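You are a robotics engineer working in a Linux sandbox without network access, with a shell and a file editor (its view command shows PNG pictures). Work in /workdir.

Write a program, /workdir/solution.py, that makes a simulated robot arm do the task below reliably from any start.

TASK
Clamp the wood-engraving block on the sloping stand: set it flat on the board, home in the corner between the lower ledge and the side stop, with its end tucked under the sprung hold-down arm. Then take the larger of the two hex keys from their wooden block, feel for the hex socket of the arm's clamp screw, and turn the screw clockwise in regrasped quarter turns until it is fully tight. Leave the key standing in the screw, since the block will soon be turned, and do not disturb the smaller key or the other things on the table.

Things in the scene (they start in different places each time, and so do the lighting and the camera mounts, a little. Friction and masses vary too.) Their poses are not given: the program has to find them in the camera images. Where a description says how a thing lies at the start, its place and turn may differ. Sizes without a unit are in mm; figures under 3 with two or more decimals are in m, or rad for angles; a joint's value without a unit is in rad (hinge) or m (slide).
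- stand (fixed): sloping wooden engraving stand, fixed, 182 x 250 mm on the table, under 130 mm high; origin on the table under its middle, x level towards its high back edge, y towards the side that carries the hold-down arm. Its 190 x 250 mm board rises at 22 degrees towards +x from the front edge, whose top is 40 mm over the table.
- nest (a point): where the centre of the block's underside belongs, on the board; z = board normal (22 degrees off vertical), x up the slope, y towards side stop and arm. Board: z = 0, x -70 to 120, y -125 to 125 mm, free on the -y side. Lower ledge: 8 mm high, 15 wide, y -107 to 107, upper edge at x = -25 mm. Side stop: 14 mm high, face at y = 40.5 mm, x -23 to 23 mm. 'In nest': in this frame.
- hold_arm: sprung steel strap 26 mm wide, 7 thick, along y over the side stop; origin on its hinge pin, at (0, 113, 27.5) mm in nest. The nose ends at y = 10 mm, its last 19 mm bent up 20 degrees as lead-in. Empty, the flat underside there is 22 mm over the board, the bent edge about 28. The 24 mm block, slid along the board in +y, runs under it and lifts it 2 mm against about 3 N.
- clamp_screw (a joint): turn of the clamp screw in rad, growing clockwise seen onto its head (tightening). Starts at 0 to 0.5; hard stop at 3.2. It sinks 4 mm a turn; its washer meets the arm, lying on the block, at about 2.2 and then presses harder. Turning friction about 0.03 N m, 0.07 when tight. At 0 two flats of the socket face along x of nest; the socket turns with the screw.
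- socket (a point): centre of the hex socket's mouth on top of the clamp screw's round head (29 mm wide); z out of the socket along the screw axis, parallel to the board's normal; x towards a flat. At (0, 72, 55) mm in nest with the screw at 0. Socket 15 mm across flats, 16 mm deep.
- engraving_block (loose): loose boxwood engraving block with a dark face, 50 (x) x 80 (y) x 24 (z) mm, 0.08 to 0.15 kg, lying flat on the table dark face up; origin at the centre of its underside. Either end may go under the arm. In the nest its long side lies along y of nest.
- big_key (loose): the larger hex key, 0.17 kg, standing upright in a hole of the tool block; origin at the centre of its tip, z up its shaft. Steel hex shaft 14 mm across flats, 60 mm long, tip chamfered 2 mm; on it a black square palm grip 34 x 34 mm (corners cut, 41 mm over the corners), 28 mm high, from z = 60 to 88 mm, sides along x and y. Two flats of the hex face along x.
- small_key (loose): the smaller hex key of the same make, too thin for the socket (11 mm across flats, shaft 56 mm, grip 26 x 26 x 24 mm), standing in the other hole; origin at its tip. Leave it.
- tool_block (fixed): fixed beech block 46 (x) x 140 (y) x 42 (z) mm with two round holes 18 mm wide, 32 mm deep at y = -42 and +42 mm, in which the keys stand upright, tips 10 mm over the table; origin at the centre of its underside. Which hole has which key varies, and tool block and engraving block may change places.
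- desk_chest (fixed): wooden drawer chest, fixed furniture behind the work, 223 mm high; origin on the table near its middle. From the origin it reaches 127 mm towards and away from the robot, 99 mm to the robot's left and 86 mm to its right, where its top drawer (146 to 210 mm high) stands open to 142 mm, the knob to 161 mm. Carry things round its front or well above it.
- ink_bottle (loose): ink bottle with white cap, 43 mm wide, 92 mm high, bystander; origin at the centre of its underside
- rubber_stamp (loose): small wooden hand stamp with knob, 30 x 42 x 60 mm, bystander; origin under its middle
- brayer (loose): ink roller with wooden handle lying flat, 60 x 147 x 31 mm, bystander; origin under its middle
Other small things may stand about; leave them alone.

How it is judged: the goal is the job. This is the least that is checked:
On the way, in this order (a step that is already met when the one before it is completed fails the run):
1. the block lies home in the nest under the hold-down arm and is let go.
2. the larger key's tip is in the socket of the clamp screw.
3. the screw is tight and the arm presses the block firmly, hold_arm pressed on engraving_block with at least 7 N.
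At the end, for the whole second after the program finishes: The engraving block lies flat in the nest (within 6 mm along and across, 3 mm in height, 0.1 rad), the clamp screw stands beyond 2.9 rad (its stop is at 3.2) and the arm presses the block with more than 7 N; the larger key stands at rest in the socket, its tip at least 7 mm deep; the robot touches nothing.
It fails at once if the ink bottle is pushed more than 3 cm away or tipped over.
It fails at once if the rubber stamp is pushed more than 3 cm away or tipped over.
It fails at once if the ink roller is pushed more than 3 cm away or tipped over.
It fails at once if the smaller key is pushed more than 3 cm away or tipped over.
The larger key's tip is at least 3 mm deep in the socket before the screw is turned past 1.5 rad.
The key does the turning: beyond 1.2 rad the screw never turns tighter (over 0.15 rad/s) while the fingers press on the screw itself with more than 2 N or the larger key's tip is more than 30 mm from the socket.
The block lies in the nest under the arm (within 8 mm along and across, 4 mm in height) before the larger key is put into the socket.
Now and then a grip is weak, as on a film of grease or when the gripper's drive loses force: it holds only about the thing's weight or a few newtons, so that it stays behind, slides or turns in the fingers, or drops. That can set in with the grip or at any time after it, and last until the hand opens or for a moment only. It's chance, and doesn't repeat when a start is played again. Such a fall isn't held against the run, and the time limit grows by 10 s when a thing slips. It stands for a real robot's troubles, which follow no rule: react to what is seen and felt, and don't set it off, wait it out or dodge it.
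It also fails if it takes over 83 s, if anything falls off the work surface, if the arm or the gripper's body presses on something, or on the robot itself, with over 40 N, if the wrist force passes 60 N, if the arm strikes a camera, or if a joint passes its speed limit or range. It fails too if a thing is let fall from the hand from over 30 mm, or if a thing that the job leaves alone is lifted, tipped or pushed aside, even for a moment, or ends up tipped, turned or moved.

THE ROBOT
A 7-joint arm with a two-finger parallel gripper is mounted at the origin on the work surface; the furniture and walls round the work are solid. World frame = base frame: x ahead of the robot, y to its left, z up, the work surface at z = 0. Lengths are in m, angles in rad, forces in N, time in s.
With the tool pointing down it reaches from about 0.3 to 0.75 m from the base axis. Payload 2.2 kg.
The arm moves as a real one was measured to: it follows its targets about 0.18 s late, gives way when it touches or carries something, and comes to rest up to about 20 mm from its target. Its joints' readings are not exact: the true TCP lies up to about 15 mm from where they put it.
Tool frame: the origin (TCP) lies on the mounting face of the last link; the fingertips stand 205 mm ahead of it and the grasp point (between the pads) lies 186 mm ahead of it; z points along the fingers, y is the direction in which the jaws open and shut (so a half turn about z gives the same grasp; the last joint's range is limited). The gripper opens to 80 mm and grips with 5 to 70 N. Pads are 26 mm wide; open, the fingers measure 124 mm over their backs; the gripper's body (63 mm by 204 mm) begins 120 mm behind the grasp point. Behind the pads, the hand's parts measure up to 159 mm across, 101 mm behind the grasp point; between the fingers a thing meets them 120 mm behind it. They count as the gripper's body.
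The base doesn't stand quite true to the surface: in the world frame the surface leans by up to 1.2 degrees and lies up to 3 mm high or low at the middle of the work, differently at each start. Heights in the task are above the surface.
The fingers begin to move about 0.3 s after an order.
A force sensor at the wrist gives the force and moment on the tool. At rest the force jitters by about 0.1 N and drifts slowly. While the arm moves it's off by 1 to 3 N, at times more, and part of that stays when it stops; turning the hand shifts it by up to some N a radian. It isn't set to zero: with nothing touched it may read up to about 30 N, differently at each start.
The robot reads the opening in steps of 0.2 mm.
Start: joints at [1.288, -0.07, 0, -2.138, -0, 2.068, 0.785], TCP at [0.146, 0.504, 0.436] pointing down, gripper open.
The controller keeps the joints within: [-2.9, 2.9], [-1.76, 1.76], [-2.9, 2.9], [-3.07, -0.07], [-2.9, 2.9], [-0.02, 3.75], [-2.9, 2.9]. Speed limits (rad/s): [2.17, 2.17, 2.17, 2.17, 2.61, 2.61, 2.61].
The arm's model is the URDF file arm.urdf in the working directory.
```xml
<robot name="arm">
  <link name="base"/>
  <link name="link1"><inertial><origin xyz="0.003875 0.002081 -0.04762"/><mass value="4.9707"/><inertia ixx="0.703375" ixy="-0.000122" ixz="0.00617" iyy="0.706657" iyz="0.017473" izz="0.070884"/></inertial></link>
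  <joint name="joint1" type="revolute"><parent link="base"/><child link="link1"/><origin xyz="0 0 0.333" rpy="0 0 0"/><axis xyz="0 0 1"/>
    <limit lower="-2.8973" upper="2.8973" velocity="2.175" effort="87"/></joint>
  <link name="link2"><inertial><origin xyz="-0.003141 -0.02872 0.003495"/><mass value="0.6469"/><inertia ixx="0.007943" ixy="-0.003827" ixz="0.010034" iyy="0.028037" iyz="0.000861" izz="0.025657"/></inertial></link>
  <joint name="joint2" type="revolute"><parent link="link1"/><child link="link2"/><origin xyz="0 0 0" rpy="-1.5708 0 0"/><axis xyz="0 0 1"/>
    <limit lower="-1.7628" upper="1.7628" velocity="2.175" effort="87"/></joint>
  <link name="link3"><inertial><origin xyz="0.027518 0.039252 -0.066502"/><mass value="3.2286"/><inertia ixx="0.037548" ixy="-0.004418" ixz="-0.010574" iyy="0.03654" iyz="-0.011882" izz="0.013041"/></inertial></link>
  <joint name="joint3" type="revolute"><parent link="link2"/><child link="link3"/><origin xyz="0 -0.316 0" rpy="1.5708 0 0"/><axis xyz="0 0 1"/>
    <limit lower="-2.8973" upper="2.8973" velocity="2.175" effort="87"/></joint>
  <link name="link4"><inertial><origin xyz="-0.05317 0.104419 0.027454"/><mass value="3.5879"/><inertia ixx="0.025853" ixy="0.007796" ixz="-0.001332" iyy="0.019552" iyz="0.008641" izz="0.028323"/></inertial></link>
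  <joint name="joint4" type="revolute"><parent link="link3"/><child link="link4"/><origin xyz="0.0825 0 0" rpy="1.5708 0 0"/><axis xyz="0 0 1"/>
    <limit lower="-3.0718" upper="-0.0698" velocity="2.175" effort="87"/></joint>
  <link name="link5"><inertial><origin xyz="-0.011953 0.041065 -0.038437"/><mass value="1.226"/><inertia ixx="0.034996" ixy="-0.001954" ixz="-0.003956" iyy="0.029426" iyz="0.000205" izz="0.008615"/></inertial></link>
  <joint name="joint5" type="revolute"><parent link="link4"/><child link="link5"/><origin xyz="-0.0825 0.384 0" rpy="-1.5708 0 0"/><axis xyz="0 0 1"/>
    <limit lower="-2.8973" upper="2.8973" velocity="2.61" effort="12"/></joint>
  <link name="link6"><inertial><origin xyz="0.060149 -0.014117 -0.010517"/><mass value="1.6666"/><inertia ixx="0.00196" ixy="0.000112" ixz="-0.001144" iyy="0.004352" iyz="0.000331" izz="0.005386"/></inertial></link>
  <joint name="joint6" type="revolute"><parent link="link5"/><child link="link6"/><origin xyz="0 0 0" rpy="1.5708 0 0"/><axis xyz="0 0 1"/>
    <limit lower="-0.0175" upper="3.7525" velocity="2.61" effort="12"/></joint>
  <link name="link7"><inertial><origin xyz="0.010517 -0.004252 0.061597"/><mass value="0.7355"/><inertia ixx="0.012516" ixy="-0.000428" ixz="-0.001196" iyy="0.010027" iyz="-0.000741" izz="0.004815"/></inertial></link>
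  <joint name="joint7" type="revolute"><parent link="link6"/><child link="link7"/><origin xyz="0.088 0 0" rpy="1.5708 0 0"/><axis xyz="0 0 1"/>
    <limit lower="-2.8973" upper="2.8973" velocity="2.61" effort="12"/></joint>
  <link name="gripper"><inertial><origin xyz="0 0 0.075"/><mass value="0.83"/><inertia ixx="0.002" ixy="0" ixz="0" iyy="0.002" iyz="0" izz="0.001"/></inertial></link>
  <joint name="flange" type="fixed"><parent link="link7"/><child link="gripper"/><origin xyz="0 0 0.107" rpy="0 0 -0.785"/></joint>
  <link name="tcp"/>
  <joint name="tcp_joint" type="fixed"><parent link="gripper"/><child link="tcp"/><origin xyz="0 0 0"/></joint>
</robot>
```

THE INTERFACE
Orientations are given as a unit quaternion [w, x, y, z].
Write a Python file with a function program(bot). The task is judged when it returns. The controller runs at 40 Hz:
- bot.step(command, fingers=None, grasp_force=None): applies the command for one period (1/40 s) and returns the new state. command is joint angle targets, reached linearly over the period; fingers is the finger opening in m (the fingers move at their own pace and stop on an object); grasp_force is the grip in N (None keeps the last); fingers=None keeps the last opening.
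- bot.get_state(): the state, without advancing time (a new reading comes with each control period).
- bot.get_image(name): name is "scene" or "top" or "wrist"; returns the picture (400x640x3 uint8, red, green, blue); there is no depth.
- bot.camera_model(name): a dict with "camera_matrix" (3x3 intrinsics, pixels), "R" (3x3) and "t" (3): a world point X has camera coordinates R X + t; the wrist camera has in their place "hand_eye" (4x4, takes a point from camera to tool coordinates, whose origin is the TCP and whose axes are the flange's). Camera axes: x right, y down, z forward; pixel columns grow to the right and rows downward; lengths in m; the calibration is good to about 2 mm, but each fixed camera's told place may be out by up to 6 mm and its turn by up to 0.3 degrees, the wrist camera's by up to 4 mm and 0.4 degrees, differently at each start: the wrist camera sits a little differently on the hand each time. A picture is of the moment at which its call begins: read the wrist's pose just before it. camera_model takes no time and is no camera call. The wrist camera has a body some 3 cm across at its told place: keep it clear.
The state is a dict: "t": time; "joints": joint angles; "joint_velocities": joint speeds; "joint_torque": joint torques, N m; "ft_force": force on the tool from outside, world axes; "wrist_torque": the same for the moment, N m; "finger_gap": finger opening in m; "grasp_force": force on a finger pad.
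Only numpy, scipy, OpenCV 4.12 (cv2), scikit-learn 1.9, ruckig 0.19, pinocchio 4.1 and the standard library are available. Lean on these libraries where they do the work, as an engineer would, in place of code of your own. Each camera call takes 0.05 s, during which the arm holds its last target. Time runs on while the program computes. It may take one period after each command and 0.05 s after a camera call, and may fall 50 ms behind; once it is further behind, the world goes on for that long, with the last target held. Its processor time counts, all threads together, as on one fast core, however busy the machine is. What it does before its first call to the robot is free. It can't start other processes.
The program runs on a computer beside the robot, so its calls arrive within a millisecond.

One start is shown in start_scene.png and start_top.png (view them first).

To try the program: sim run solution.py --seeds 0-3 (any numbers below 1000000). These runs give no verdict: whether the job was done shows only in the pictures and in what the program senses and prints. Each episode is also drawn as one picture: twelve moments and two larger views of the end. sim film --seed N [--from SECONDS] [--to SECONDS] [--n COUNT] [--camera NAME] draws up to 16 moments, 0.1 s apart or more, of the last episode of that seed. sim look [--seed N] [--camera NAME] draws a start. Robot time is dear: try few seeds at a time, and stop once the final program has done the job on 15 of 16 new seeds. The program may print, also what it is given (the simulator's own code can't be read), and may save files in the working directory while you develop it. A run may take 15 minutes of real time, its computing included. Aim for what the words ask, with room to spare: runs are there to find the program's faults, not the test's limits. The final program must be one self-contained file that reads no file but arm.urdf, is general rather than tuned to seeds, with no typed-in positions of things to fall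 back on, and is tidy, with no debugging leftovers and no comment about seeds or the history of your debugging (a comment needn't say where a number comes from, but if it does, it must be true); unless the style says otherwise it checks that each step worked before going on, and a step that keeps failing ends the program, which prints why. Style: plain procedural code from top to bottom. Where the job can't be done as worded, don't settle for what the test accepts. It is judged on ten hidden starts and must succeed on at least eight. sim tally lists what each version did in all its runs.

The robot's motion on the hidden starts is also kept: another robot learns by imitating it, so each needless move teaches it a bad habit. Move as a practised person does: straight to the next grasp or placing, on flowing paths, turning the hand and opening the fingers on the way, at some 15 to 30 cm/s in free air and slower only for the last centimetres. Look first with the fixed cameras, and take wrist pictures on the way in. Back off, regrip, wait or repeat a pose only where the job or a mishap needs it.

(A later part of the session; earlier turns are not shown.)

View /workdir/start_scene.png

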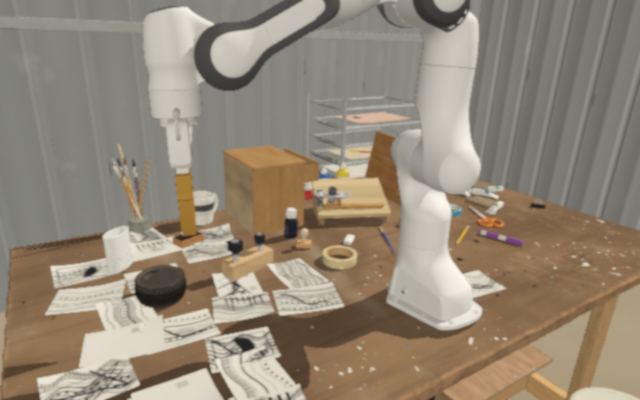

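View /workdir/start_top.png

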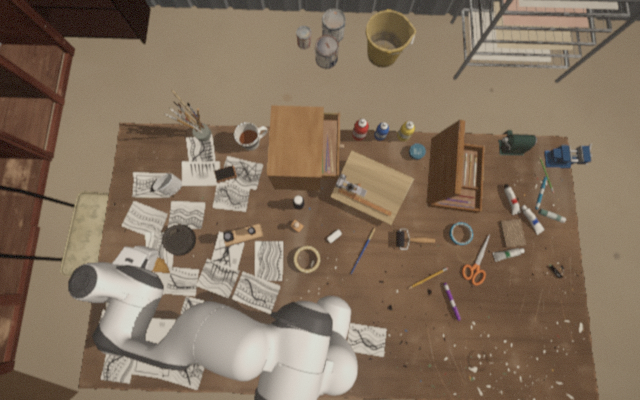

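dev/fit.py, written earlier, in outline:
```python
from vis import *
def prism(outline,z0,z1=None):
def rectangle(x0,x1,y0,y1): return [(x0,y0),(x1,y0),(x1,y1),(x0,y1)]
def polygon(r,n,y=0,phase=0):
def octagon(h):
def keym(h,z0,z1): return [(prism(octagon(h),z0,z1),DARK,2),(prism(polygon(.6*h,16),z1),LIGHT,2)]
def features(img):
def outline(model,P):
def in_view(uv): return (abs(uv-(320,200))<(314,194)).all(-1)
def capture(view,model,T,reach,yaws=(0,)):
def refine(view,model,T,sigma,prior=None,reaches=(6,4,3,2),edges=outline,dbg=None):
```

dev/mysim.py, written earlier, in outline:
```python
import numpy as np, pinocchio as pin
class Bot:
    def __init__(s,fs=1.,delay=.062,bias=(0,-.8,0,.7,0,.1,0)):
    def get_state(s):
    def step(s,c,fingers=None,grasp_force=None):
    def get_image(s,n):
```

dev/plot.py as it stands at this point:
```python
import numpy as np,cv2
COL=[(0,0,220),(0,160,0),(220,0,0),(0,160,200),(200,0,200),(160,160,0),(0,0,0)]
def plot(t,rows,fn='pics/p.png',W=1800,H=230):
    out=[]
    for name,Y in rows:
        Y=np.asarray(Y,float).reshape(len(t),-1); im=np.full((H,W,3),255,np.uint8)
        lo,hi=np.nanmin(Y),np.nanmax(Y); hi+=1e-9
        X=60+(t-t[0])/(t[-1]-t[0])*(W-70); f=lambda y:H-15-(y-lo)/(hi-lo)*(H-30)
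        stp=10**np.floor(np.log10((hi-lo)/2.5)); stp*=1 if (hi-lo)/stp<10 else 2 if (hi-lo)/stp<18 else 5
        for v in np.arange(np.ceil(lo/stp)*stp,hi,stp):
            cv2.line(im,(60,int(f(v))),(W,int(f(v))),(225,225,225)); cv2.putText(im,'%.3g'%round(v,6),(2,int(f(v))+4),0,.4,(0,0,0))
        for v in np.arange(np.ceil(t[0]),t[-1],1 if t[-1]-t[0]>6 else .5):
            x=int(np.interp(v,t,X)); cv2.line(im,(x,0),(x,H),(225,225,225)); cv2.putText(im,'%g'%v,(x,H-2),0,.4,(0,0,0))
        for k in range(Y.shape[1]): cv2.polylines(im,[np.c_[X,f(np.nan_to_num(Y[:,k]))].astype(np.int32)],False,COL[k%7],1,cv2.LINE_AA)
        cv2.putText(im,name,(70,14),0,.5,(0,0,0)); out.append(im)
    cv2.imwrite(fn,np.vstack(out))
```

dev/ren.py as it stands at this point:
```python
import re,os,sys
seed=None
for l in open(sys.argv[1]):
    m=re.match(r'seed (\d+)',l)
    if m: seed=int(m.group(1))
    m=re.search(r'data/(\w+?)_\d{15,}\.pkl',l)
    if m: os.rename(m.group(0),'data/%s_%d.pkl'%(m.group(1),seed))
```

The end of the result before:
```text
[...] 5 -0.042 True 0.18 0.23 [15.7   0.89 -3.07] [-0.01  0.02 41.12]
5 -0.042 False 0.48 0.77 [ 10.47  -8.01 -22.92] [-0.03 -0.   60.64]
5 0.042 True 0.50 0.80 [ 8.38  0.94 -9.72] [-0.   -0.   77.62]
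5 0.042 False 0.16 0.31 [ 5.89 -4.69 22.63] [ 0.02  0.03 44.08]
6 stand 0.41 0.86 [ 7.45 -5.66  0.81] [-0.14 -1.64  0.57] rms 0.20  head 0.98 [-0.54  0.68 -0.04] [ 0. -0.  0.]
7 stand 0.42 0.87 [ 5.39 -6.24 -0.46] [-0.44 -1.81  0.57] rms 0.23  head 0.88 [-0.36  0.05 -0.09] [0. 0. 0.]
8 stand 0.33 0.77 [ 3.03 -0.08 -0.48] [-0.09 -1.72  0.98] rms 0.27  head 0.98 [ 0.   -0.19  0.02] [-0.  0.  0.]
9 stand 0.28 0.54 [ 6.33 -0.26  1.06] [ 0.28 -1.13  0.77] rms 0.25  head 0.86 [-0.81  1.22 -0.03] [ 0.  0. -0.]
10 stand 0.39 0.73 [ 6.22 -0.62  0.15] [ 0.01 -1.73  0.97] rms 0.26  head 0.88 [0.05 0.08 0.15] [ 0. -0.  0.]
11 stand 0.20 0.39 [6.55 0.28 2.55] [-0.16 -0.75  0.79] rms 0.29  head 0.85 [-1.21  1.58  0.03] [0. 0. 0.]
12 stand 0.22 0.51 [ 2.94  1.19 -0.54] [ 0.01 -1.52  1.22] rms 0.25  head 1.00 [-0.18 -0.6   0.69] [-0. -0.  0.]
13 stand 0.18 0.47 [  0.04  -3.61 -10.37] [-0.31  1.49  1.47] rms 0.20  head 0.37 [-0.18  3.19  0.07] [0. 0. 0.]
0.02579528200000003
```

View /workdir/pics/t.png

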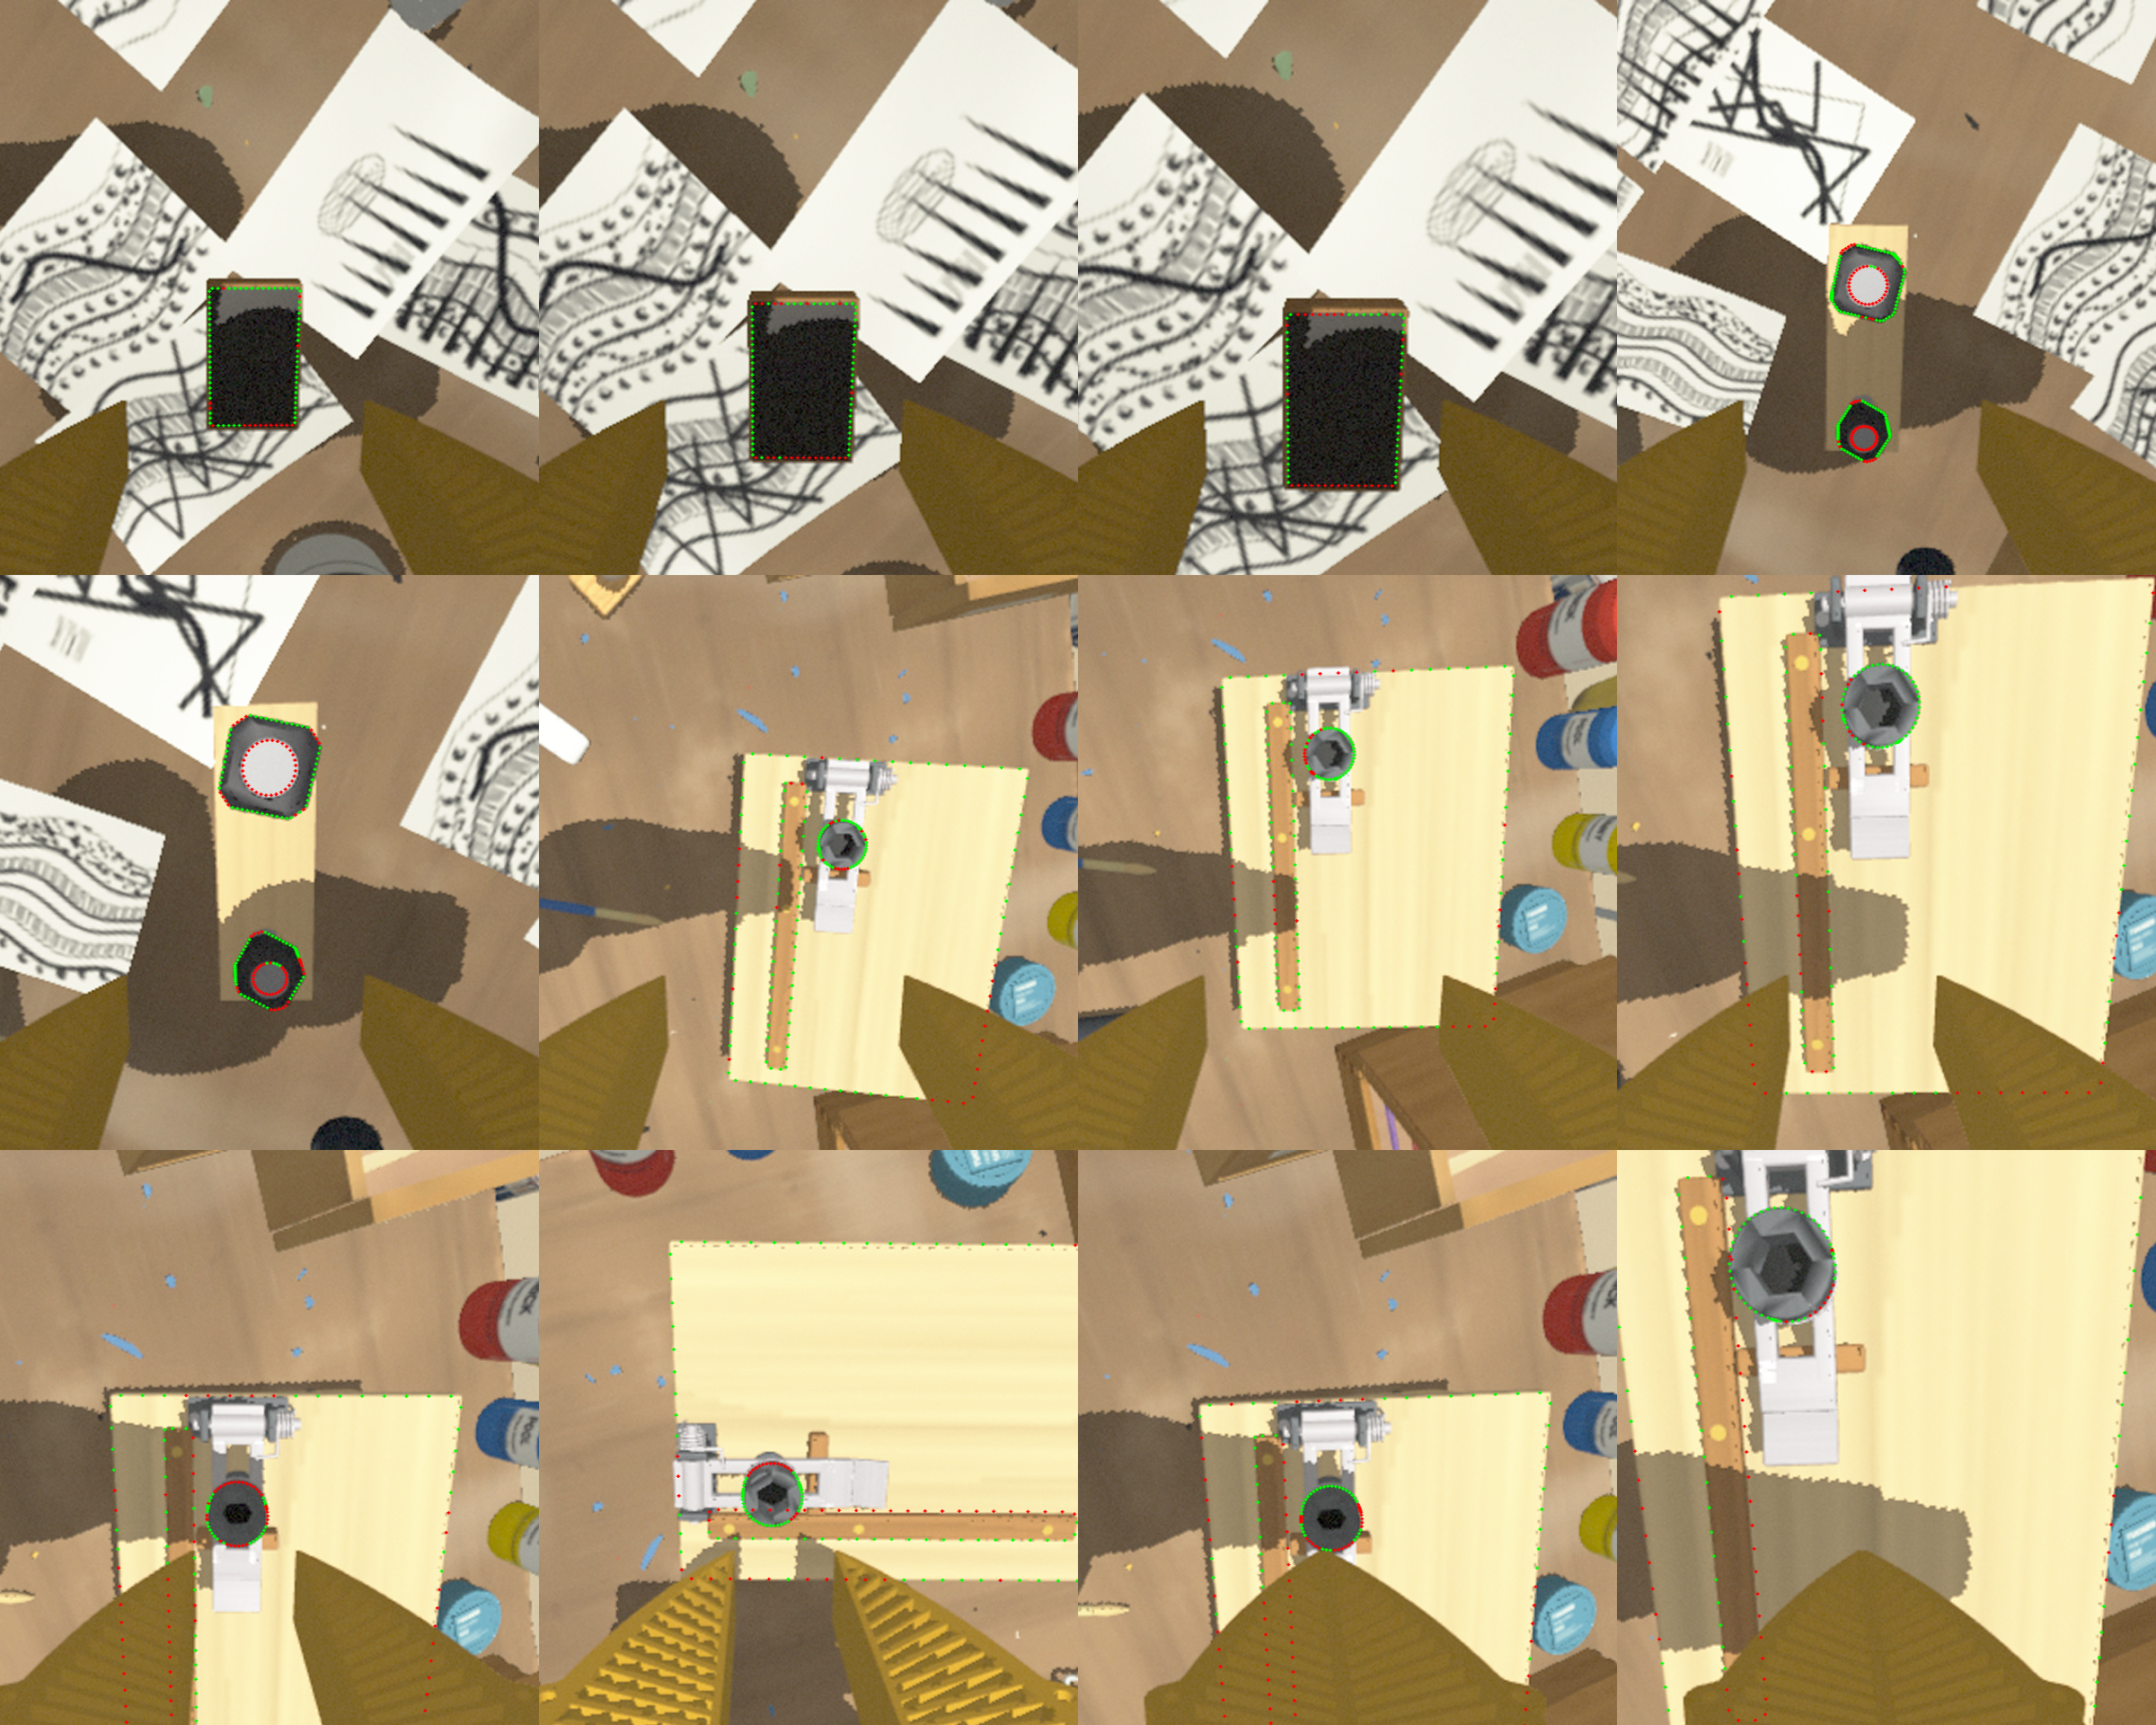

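```bash
cd /workdir; cat > dev/ctl.py <<'E'
from types import SimpleNamespace
import pinocchio as pin, ruckig
DT=1/40
MODEL=pin.buildModelFromUrdf('arm.urdf'); DATA=MODEL.createData(); TCP=MODEL.getFrameId('tcp')
KQ,KX=np.diag([35.,30,50,25,35,25,10]),np.diag([400.]*3+[15.]*3)
DQ,DX=np.diag([4,6,6,5.5,3,2,1]),np.diag([37.]*3+[2.]*3)
FRICTION=np.array([.72,1.04,.71,1,.86,.6,.5])
HAND=np.array([[0,1,0,0],[1,0,0,0],[0,0,-1,.186],[0,0,0,1.]])
G=dict(ff=.9,v0=.01,lam=3,ki=2.5,kp=.5,m=1)
def fk(q):
    pin.framesForwardKinematics(MODEL,DATA,q); return DATA.oMf[TCP].homogeneous.copy()
def jacobian(q): return pin.computeFrameJacobian(MODEL,DATA,q,TCP,pin.LOCAL_WORLD_ALIGNED)
def ik(T,q):
    for _ in range(4):
        C=fk(q); e=np.r_[T[:3,3]-C[:3,3],pin.log3(T[:3,:3]@C[:3,:3].T),-q[2]]
        J=np.vstack([jacobian(q),np.eye(7)[2]])
        q=q+np.linalg.solve(J.T@J+1e-5*np.eye(7),J.T@e)
    return q
def to_coords(T):
    return np.r_[T[:3,3],Rotation.from_matrix(T[:3,:3]).as_euler('XYZ')]
def from_coords(c):
    T=np.eye(4); T[:3,:3]=Rotation.from_euler('XYZ',c[3:]).as_matrix(); T[:3,3]=c[:3]; return T
def start(bot):
    s=bot.get_state(); q=np.array(s['joints'])
    r=SimpleNamespace(bot=bot,state=s,q=q,v=np.zeros(7),past=[(s['t']-1,q),(s['t'],q)],bias=np.zeros(7),servo=True,otg=ruckig.Ruckig(6,DT),inp=ruckig.InputParameter(6),out=ruckig.OutputParameter(6),left=0,log=[],gap=None)
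    r.inp.current_position=to_coords(fk(q)@inv(HAND)); r.inp.synchronization=ruckig.Synchronization.Phase
    r.inp.max_acceleration=[.8]*3+[2,2,4]; r.inp.max_jerk=[5]*3+[12,12,25]
    return r
def aim(r,T,speed,spin=1.4):
    c=to_coords(T); d=abs(c[:3]-r.inp.current_position[:3])+1e-9
    r.inp.target_position=c; r.inp.max_velocity=[speed*d.max()/np.linalg.norm(d)]*3+[.6,.6,spin]; r.left=np.inf
def tick(r,periods=1):
    for _ in range(periods):
        r.otg.update(r.inp,r.out); r.out.pass_to_input(r.inp)
    r.left=r.out.trajectory.duration-r.out.time
    q=ik(from_coords(r.inp.current_position)@HAND,r.q); v=(q-r.q)/(DT*periods); a=(v-r.v)/(DT*periods); r.q,r.v=q,v
    J=jacobian(q); K=KQ+J.T@KX@J; D=DQ+J.T@DX@J
    times,qs=zip(*r.past)
    e=np.array([np.interp(r.state['t']-.075,times,x) for x in zip(*qs)])-r.state['joints']
    if not r.servo: e=e*0
    r.bias=np.clip(r.bias+G['ki']*DT*K@e,-3*FRICTION,3*FRICTION)
    tau=D@v+G['m']*pin.crba(MODEL,DATA,q)@a+G['ff']*FRICTION*np.tanh((v+G['lam']*e)/G['v0'])+r.bias+G['kp']*K@e
    c=q+np.linalg.solve(K,tau)
    r.state=r.bot.step(c,fingers=r.gap)
    r.past=r.past[-8:]+[(r.state['t']+(periods-1)*DT*r.lead,q)] if periods>1 else r.past[-8:]+[(r.state['t'],q)]
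    r.log.append((c,q,r.state,r.bias))
def move(r,T,speed,blend=0.):
    aim(r,T,speed)
    while r.left>blend: tick(r)
def picture(r):
    r.lead=1;tick(r,2); s=r.state; img=r.bot.get_image('wrist'); r.state=r.bot.get_state(); r.lead=0; tick(r,2); return s,img
E
cat > dev/a4.py <<'E'
import sys; from fit import *
exec(open('dev/ctl.py').read())
from mysim import Bot; from plot import plot
np.set_printoptions(precision=2,suppress=True,linewidth=170)
def run(fs=1,delay=.062,pl=False):
    r=start(Bot(fs,delay)); B=pose((.55,.4,0),(0,0,.6)); Nn=pose((.49,-.16,0),(0,0,-.5))@NEST_IN_STAND; err=[]
    def at(T):
        for i in range(8): tick(r)
        D=inv(T)@fk(r.state['joints'])@inv(HAND); err.append(np.r_[apply(D,(0,0,-.074))*1e3+(0,0,74),np.degrees(np.linalg.norm(pin.log3(D[:3,:3])))])
    move(r,B@pose((0,0,.12)),.3,.5); picture(r); move(r,B@pose((0,0,.07)),.15,.3); picture(r); move(r,B@pose((.002,0,.03)),.08); at(B@pose((.002,0,.03)))
    move(r,B@pose((0,0,.16)),.2,.4); move(r,pose((.4,.24,.2)),.3,.5); move(r,pose((.4,-.05,.24),(0,-.2,0)),.3,.5)
    move(r,Nn@pose((0,.072,.17)),.3,.4); picture(r); T=Nn@pose((0,.072,.14)); move(r,T,.06); at(T)
    for d in ((.002,0,-.002),(0,-.002,-.002),(-.002,.001,-.003)): T=T@pose(d); move(r,T,.02); at(T)
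    for i in range(40): tick(r)
    at(T); T=T@pose(rotvec=(0,0,-1.57)); move(r,T,.1); at(T)
    c,q,s,b=zip(*r.log); t=np.array([x['t'] for x in s]); qm=np.array([x['joints'] for x in s]); q=np.array(q); c=np.array(c)
    tip=lambda Q:np.array([(fk(x)@[0,0,.26,1])[:3] for x in Q]); qd=np.stack([np.interp(t-.075,t,x) for x in q.T],1)
    e=(tip(qm)-tip(qd))*1e3
    if pl: plot(t,[('q',q),('v',[x['joint_velocities'] for x in s]),('c-q',c-q),('e',e),('b',b),('speed',np.linalg.norm(np.gradient(tip(qm),t,axis=0),axis=1))])
    err=np.array(err); return 'pos rms %.2f max %.2f ang %.2f path %.2f jit %.2f'%(np.sqrt((err[:,:3]**2).sum(1).mean()),abs(err[:,:3]).max(),err[:,3].mean(),np.sqrt((e**2).sum(1).mean()),np.abs(np.diff(c,2,axis=0)).mean()*1e3)
G0=dict(G)
for ch in [{},{'lam':0},{'lam':1},{'lam':6},{'ki':1},{'ki':5},{'kp':0},{'kp':1},{'ff':.7},{'ff':1},{'v0':.02},{'v0':.005},{'m':0}]:
    G.update(G0);G.update(ch); print(ch,*[run(*x) for x in((1,.062),(.75,.075),(1.25,.05))],sep=' | ')
G.update(G0); run(pl=True)
E
OMP_NUM_THREADS=1 python3 dev/a4.py
```

View /workdir/pics/p.png

```text
{} | pos rms 0.81 max 0.93 ang 0.17 path 1.70 jit 1.16 | pos rms 0.85 max 1.59 ang 0.14 path 1.99 jit 1.32 | pos rms 1.02 max 1.25 ang 0.25 path 2.14 jit 1.12
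{'lam': 0} | pos rms 0.80 max 0.73 ang 0.22 path 1.79 jit 1.14 | pos rms 1.47 max 2.98 ang 0.20 path 2.07 jit 1.15 | pos rms 1.30 max 1.59 ang 0.34 path 2.28 jit 1.15
{'lam': 1} | pos rms 0.77 max 0.71 ang 0.21 path 1.75 jit 1.14 | pos rms 1.19 max 1.96 ang 0.13 path 2.00 jit 1.19 | pos rms 1.18 max 1.48 ang 0.29 path 2.22 jit 1.13
{'lam': 6} | pos rms 0.80 max 1.07 ang 0.18 path 1.65 jit 1.21 | pos rms 1.18 max 2.19 ang 0.16 path 1.99 jit 1.51 | pos rms 0.88 max 0.98 ang 0.24 path 2.08 jit 1.11
{'ki': 1} | pos rms 0.81 max 1.28 ang 0.14 path 1.72 jit 1.13 | pos rms 0.82 max 0.93 ang 0.11 path 1.79 jit 1.37 | pos rms 1.43 max 1.90 ang 0.28 path 2.35 jit 1.04
{'ki': 5} | pos rms 1.50 max 2.70 ang 0.22 path 2.02 jit 1.16 | pos rms 1.80 max 3.46 ang 0.20 path 3.14 jit 1.40 | pos rms 0.87 max 1.26 ang 0.21 path 2.02 jit 1.15
{'kp': 0} | pos rms 0.71 max 0.72 ang 0.22 path 2.12 jit 1.17 | pos rms 0.74 max 0.92 ang 0.15 path 2.06 jit 1.30 | pos rms 1.13 max 1.64 ang 0.34 path 2.84 jit 1.12
{'kp': 1} | pos rms 0.93 max 1.29 ang 0.15 path 1.62 jit 1.18 | pos rms 1.50 max 3.18 ang 0.12 path 2.26 jit 1.45 | pos rms 0.99 max 1.28 ang 0.19 path 1.76 jit 1.13
{'ff': 0.7} | pos rms 0.89 max 0.89 ang 0.17 path 1.71 jit 1.01 | pos rms 0.84 max 1.20 ang 0.13 path 1.78 jit 1.07 | pos rms 1.22 max 1.70 ang 0.26 path 2.25 jit 1.02
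{'ff': 1} | pos rms 0.90 max 1.21 ang 0.18 path 1.77 jit 1.26 | pos rms 1.18 max 2.17 ang 0.23 path 2.18 jit 1.61 | pos rms 0.93 max 1.06 ang 0.24 path 2.12 jit 1.16
{'v0': 0.02} | pos rms 0.94 max 1.22 ang 0.21 path 1.79 jit 1.01 | pos rms 1.06 max 1.34 ang 0.14 path 2.00 jit 1.10 | pos rms 1.31 max 1.76 ang 0.28 path 2.26 jit 0.99
{'v0': 0.005} | pos rms 0.77 max 1.23 ang 0.17 path 1.64 jit 1.28 | pos rms 1.08 max 1.74 ang 0.18 path 1.98 jit 1.65 | pos rms 0.88 max 1.00 ang 0.23 path 2.07 jit 1.22
{'m': 0} | pos rms 1.22 max 1.65 ang 0.21 path 4.58 jit 1.08 | pos rms 1.82 max 2.40 ang 0.23 path 5.50 jit 1.30 | pos rms 1.51 max 1.77 ang 0.30 path 4.13 jit 1.03
```

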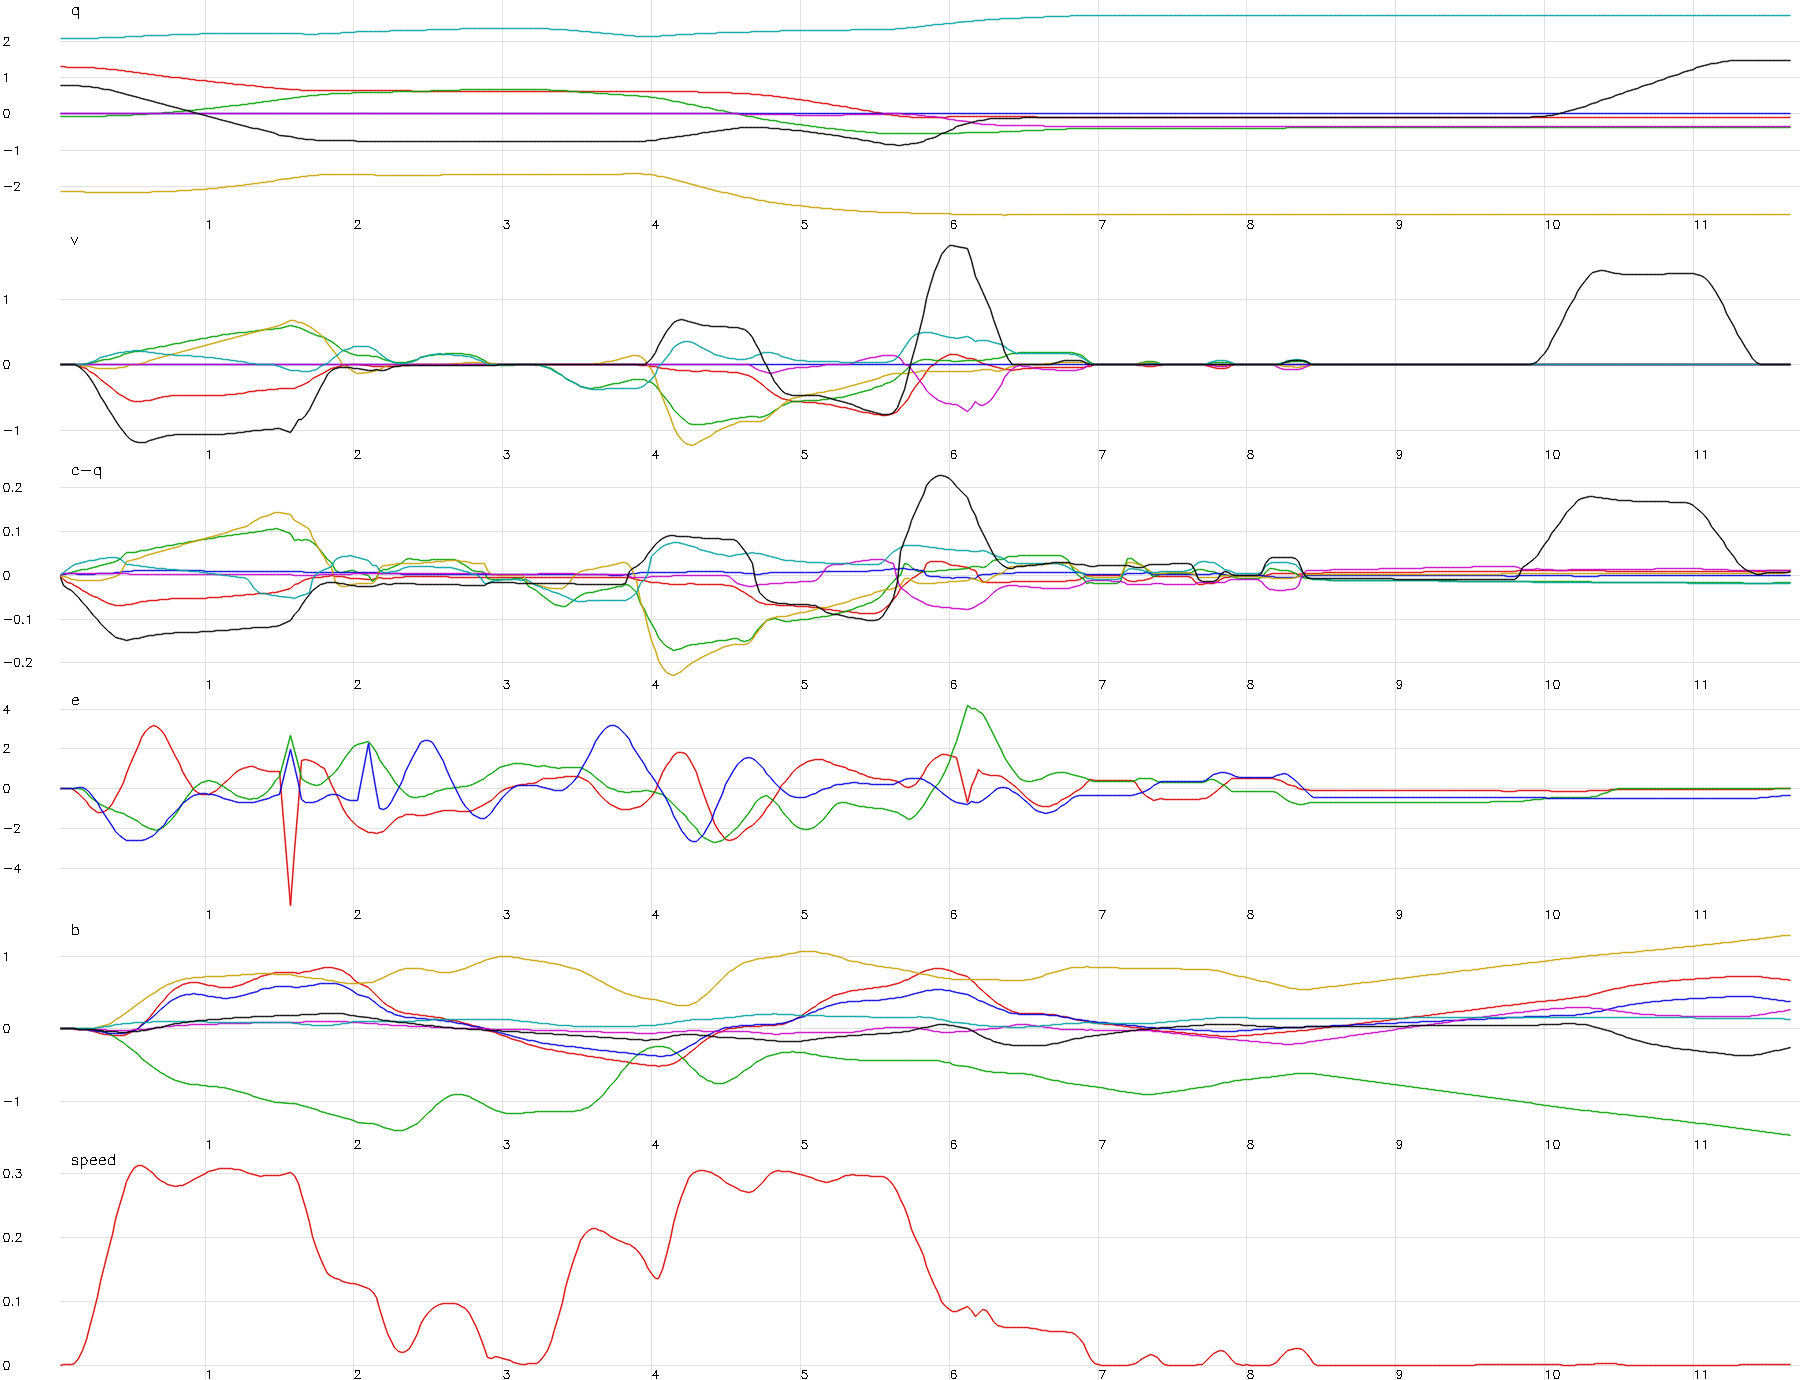

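```bash
cd /workdir; sed -i 's/G=dict(ff=.9,v0=.01,lam=3,ki=2.5/G=dict(ff=.85,v0=.01,lam=3,ki=1.5/' dev/ctl.py
(sed '/^if __name__/,$d' dev/vis.py; cat dev/ctl.py; cat <<'E'
import pickle,time
inv=np.linalg.inv
def program(bot):
    pics=[]
    P,res=survey(bot.get_image('top'),bot.camera_model('top'))
    B,H,S=[x[1] for x in res]; Nn=S@NEST_IN_STAND
    r=start(bot)
    def shot(n):
        pics.append((n,)+picture(r))
    move(r,pose((.4,.24,.25)),.3,.5); move(r,pose((.4,-.05,.26),(0,-.2,0)),.3,.5)
    T=Nn@pose((0,0.01,.2)); move(r,T,.3,.5); shot('mv'); move(r,T,.3)
    for d in [(0,0,0),(0,0,-.03),(0,0,-.03),(.004,0,0),(.004,0,0),(.02,0,0),(-.004,0,0),(-.004,0,0),(-.02,0,0),(0,.004,0),(0,.004,0),(0,.02,0),(0,-.004,0),(0,-.004,0),(0,-.02,0),(0,0,.004),(0,0,.004),(0,0,.02),(0,0,-.004),(0,0,-.004),(0,0,-.02)]:
        T=T@pose(d); move(r,T,.1)
        for i in range(6): tick(r)
        shot(str(d))
    for a in (.5,-.05,-.95,.05):
        T=T@pose(rotvec=(0,0,a)); move(r,T,.1)
        for i in range(6): tick(r)
        shot(str(a))
    fn='data/ey_%d.pkl'%time.time_ns(); pickle.dump(dict(log=r.log,pics=pics,m=bot.camera_model('wrist'),B=B,H=H,S=S),open(fn,'wb')); print(fn)
E
) > dev/ex.py; sim run dev/ex.py --seeds 11 | tee /tmp/o.txt; python3 dev/ren.py /tmp/o.txt
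cat > dev/a5.py <<'E'
from fit import *
exec(open('dev/ctl.py').read())
import pickle; from plot import plot
np.set_printoptions(precision=2,suppress=True,linewidth=170,floatmode='fixed',sign=' ')
d=pickle.load(open('data/ey_11.pkl','rb')); K=np.array(d['m']['camera_matrix']); HE=np.array(d['m']['hand_eye'])
def show(T,ref): D=inv(ref)@T; return '%s %s'%(D[:3,3]*1e3,np.degrees(Rotation.from_matrix(D[:3,:3]).as_rotvec()))
N0=d['S']@NEST_IN_STAND; q0=d['pics'][0][1]['joints']
for i,(n,s,img) in enumerate(d['pics']):
    P=K@inv(fk(s['joints'])@HE)[:3]; view=(features(img),P)
    sc,T=capture(view,STANDM,N0,30,(-.05,0,.05)); T,q=refine(view,STANDM,T,[.02]*3+[.03,.03,.1],N0); print('%16s %.2f'%(n,q),show(T,N0),((s['joints']-q0)*1e3).astype(int)); q0=s['joints']
c,q,s,b=zip(*d['log']); t=np.array([x['t'] for x in s]); qm=np.array([x['joints'] for x in s]); q=np.array(q); c=np.array(c)
tip=lambda Q:np.array([(fk(x)@[0,0,.26,1])[:3] for x in Q]); qd=np.stack([np.interp(t-.075,t,x) for x in q.T],1)
e=(tip(qm)-tip(qd))*1e3; F=np.array([x['ft_force'] for x in s])
plot(t,[('v',[x['joint_velocities'] for x in s]),('c-q',c-q),('e',e),('b',b),('F',F-F[0]),('speed',np.linalg.norm(np.gradient(tip(qm),t,axis=0),axis=1))])
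E
python3 dev/a5.py
```

View /workdir/pics/p.png

```text
seed 11: ran (21.36 s, 0.11 s of it while the program computed)
  peaks (forces smoothed over 0.04 s; joint_speed as a share of its limit): {'wrist_N': 2.03, 'joint_speed': 0.55}
  printed:
    data/ey_1799222285023732242.pkl
seed 11 drawn, picture: /workdir/pics/film_20_11.png
1 run
              mv 0.63 [21.66 -3.04 -1.74] [-0.24 -1.28  0.52] [ 0  0  0  0  0  0  0]
       (0, 0, 0) 0.90 [18.45 -1.38 -2.46] [-0.72 -1.45  0.62] [-117   24    0  -52 -121  203  313]
   (0, 0, -0.03) 0.88 [17.46 -0.15 -2.80] [-0.73 -1.56  0.67] [-17  97   0  -5 -18 101   6]
   (0, 0, -0.03) 0.85 [16.42  1.08 -2.89] [-0.58 -1.55  0.78] [-17  96   0  -3 -31 100  23]
   (0.004, 0, 0) 0.87 [16.51  0.96 -2.97] [-0.69 -1.65  0.75] [ 0  2  0 11  0 -7  0]
   (0.004, 0, 0) 0.84 [16.48  0.78 -3.13] [-0.68 -1.72  0.75] [-2  9  0 11  4 -1 -5]
    (0.02, 0, 0) 0.77 [16.65  0.03 -3.30] [-0.68 -1.38  0.69] [ -9  48   0  65  17 -18 -27]
  (-0.004, 0, 0) 0.79 [16.54  0.05 -3.34] [-0.61 -1.55  0.68] [  0  -6   0 -12   0   4   0]
  (-0.004, 0, 0) 0.80 [16.52  0.28 -3.31] [-0.63 -1.63  0.70] [  3 -11   0 -13  -4   3   6]
   (-0.02, 0, 0) 0.85 [16.44  1.09 -2.92] [-0.61 -1.54  0.74] [  9 -48   0 -64 -17  17  27]
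   (0, 0.004, 0) 0.85 [16.52  1.19 -2.60] [-0.53 -1.51  0.71] [ 8  1  0  3 -6  0 14]
   (0, 0.004, 0) 0.86 [16.62  1.22 -2.75] [-0.56 -1.59  0.77] [ 9  6  0  5 -8 -3 16]
    (0, 0.02, 0) 0.87 [17.04  1.52 -2.77] [-0.52 -1.59  0.72] [ 45  24   0  24 -38 -10  80]
  (0, -0.004, 0) 0.87 [16.93  1.40 -2.64] [-0.50 -1.49  0.73] [-11   0   0  -1   7   0 -19]
  (0, -0.004, 0) 0.88 [16.87  1.38 -2.78] [-0.51 -1.47  0.73] [ -7  -6   0  -6   8   3 -15]
   (0, -0.02, 0) 0.85 [16.45  1.05 -2.88] [-0.69 -1.62  0.77] [-46 -22   0 -23  40  10 -83]
   (0, 0, 0.004) 0.85 [16.60  1.01 -2.76] [-0.64 -1.49  0.75] [  2 -12   0   0   0 -11   0]
   (0, 0, 0.004) 0.87 [16.75  0.89 -2.85] [-0.77 -1.54  0.72] [  3 -14   0   0   5 -14   0]
    (0, 0, 0.02) 0.88 [17.40 -0.13 -2.60] [-0.60 -1.50  0.69] [ 12 -70   0   0  20 -71 -12]
  (0, 0, -0.004) 0.88 [17.24  0.09 -2.75] [-0.67 -1.52  0.69] [-2 16  0  0  0 17  0]
  (0, 0, -0.004) 0.88 [17.09  0.21 -2.67] [-0.61 -1.55  0.73] [-3 13  0  0 -5 13  0]
   (0, 0, -0.02) 0.85 [16.39  1.09 -2.65] [-0.52 -1.46  0.74] [-12  71   0   0 -23  72  15]
             0.5 0.76 [17.52  2.92 -3.20] [-0.56 -1.72  0.74] [   0   -1    0    0    0   -2 -498]
           -0.05 0.75 [17.40  2.67 -3.30] [-0.53 -1.82  0.72] [  0   0   0   0   0   0  53]
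           -0.95 0.84 [14.76  0.12 -2.86] [-0.78 -1.48  0.72] [   0    0    0    0    0    0  945]
            0.05 0.81 [14.95  0.16 -2.74] [-0.68 -1.40  0.73] [  0   0   0   0   0   0 -52]
```

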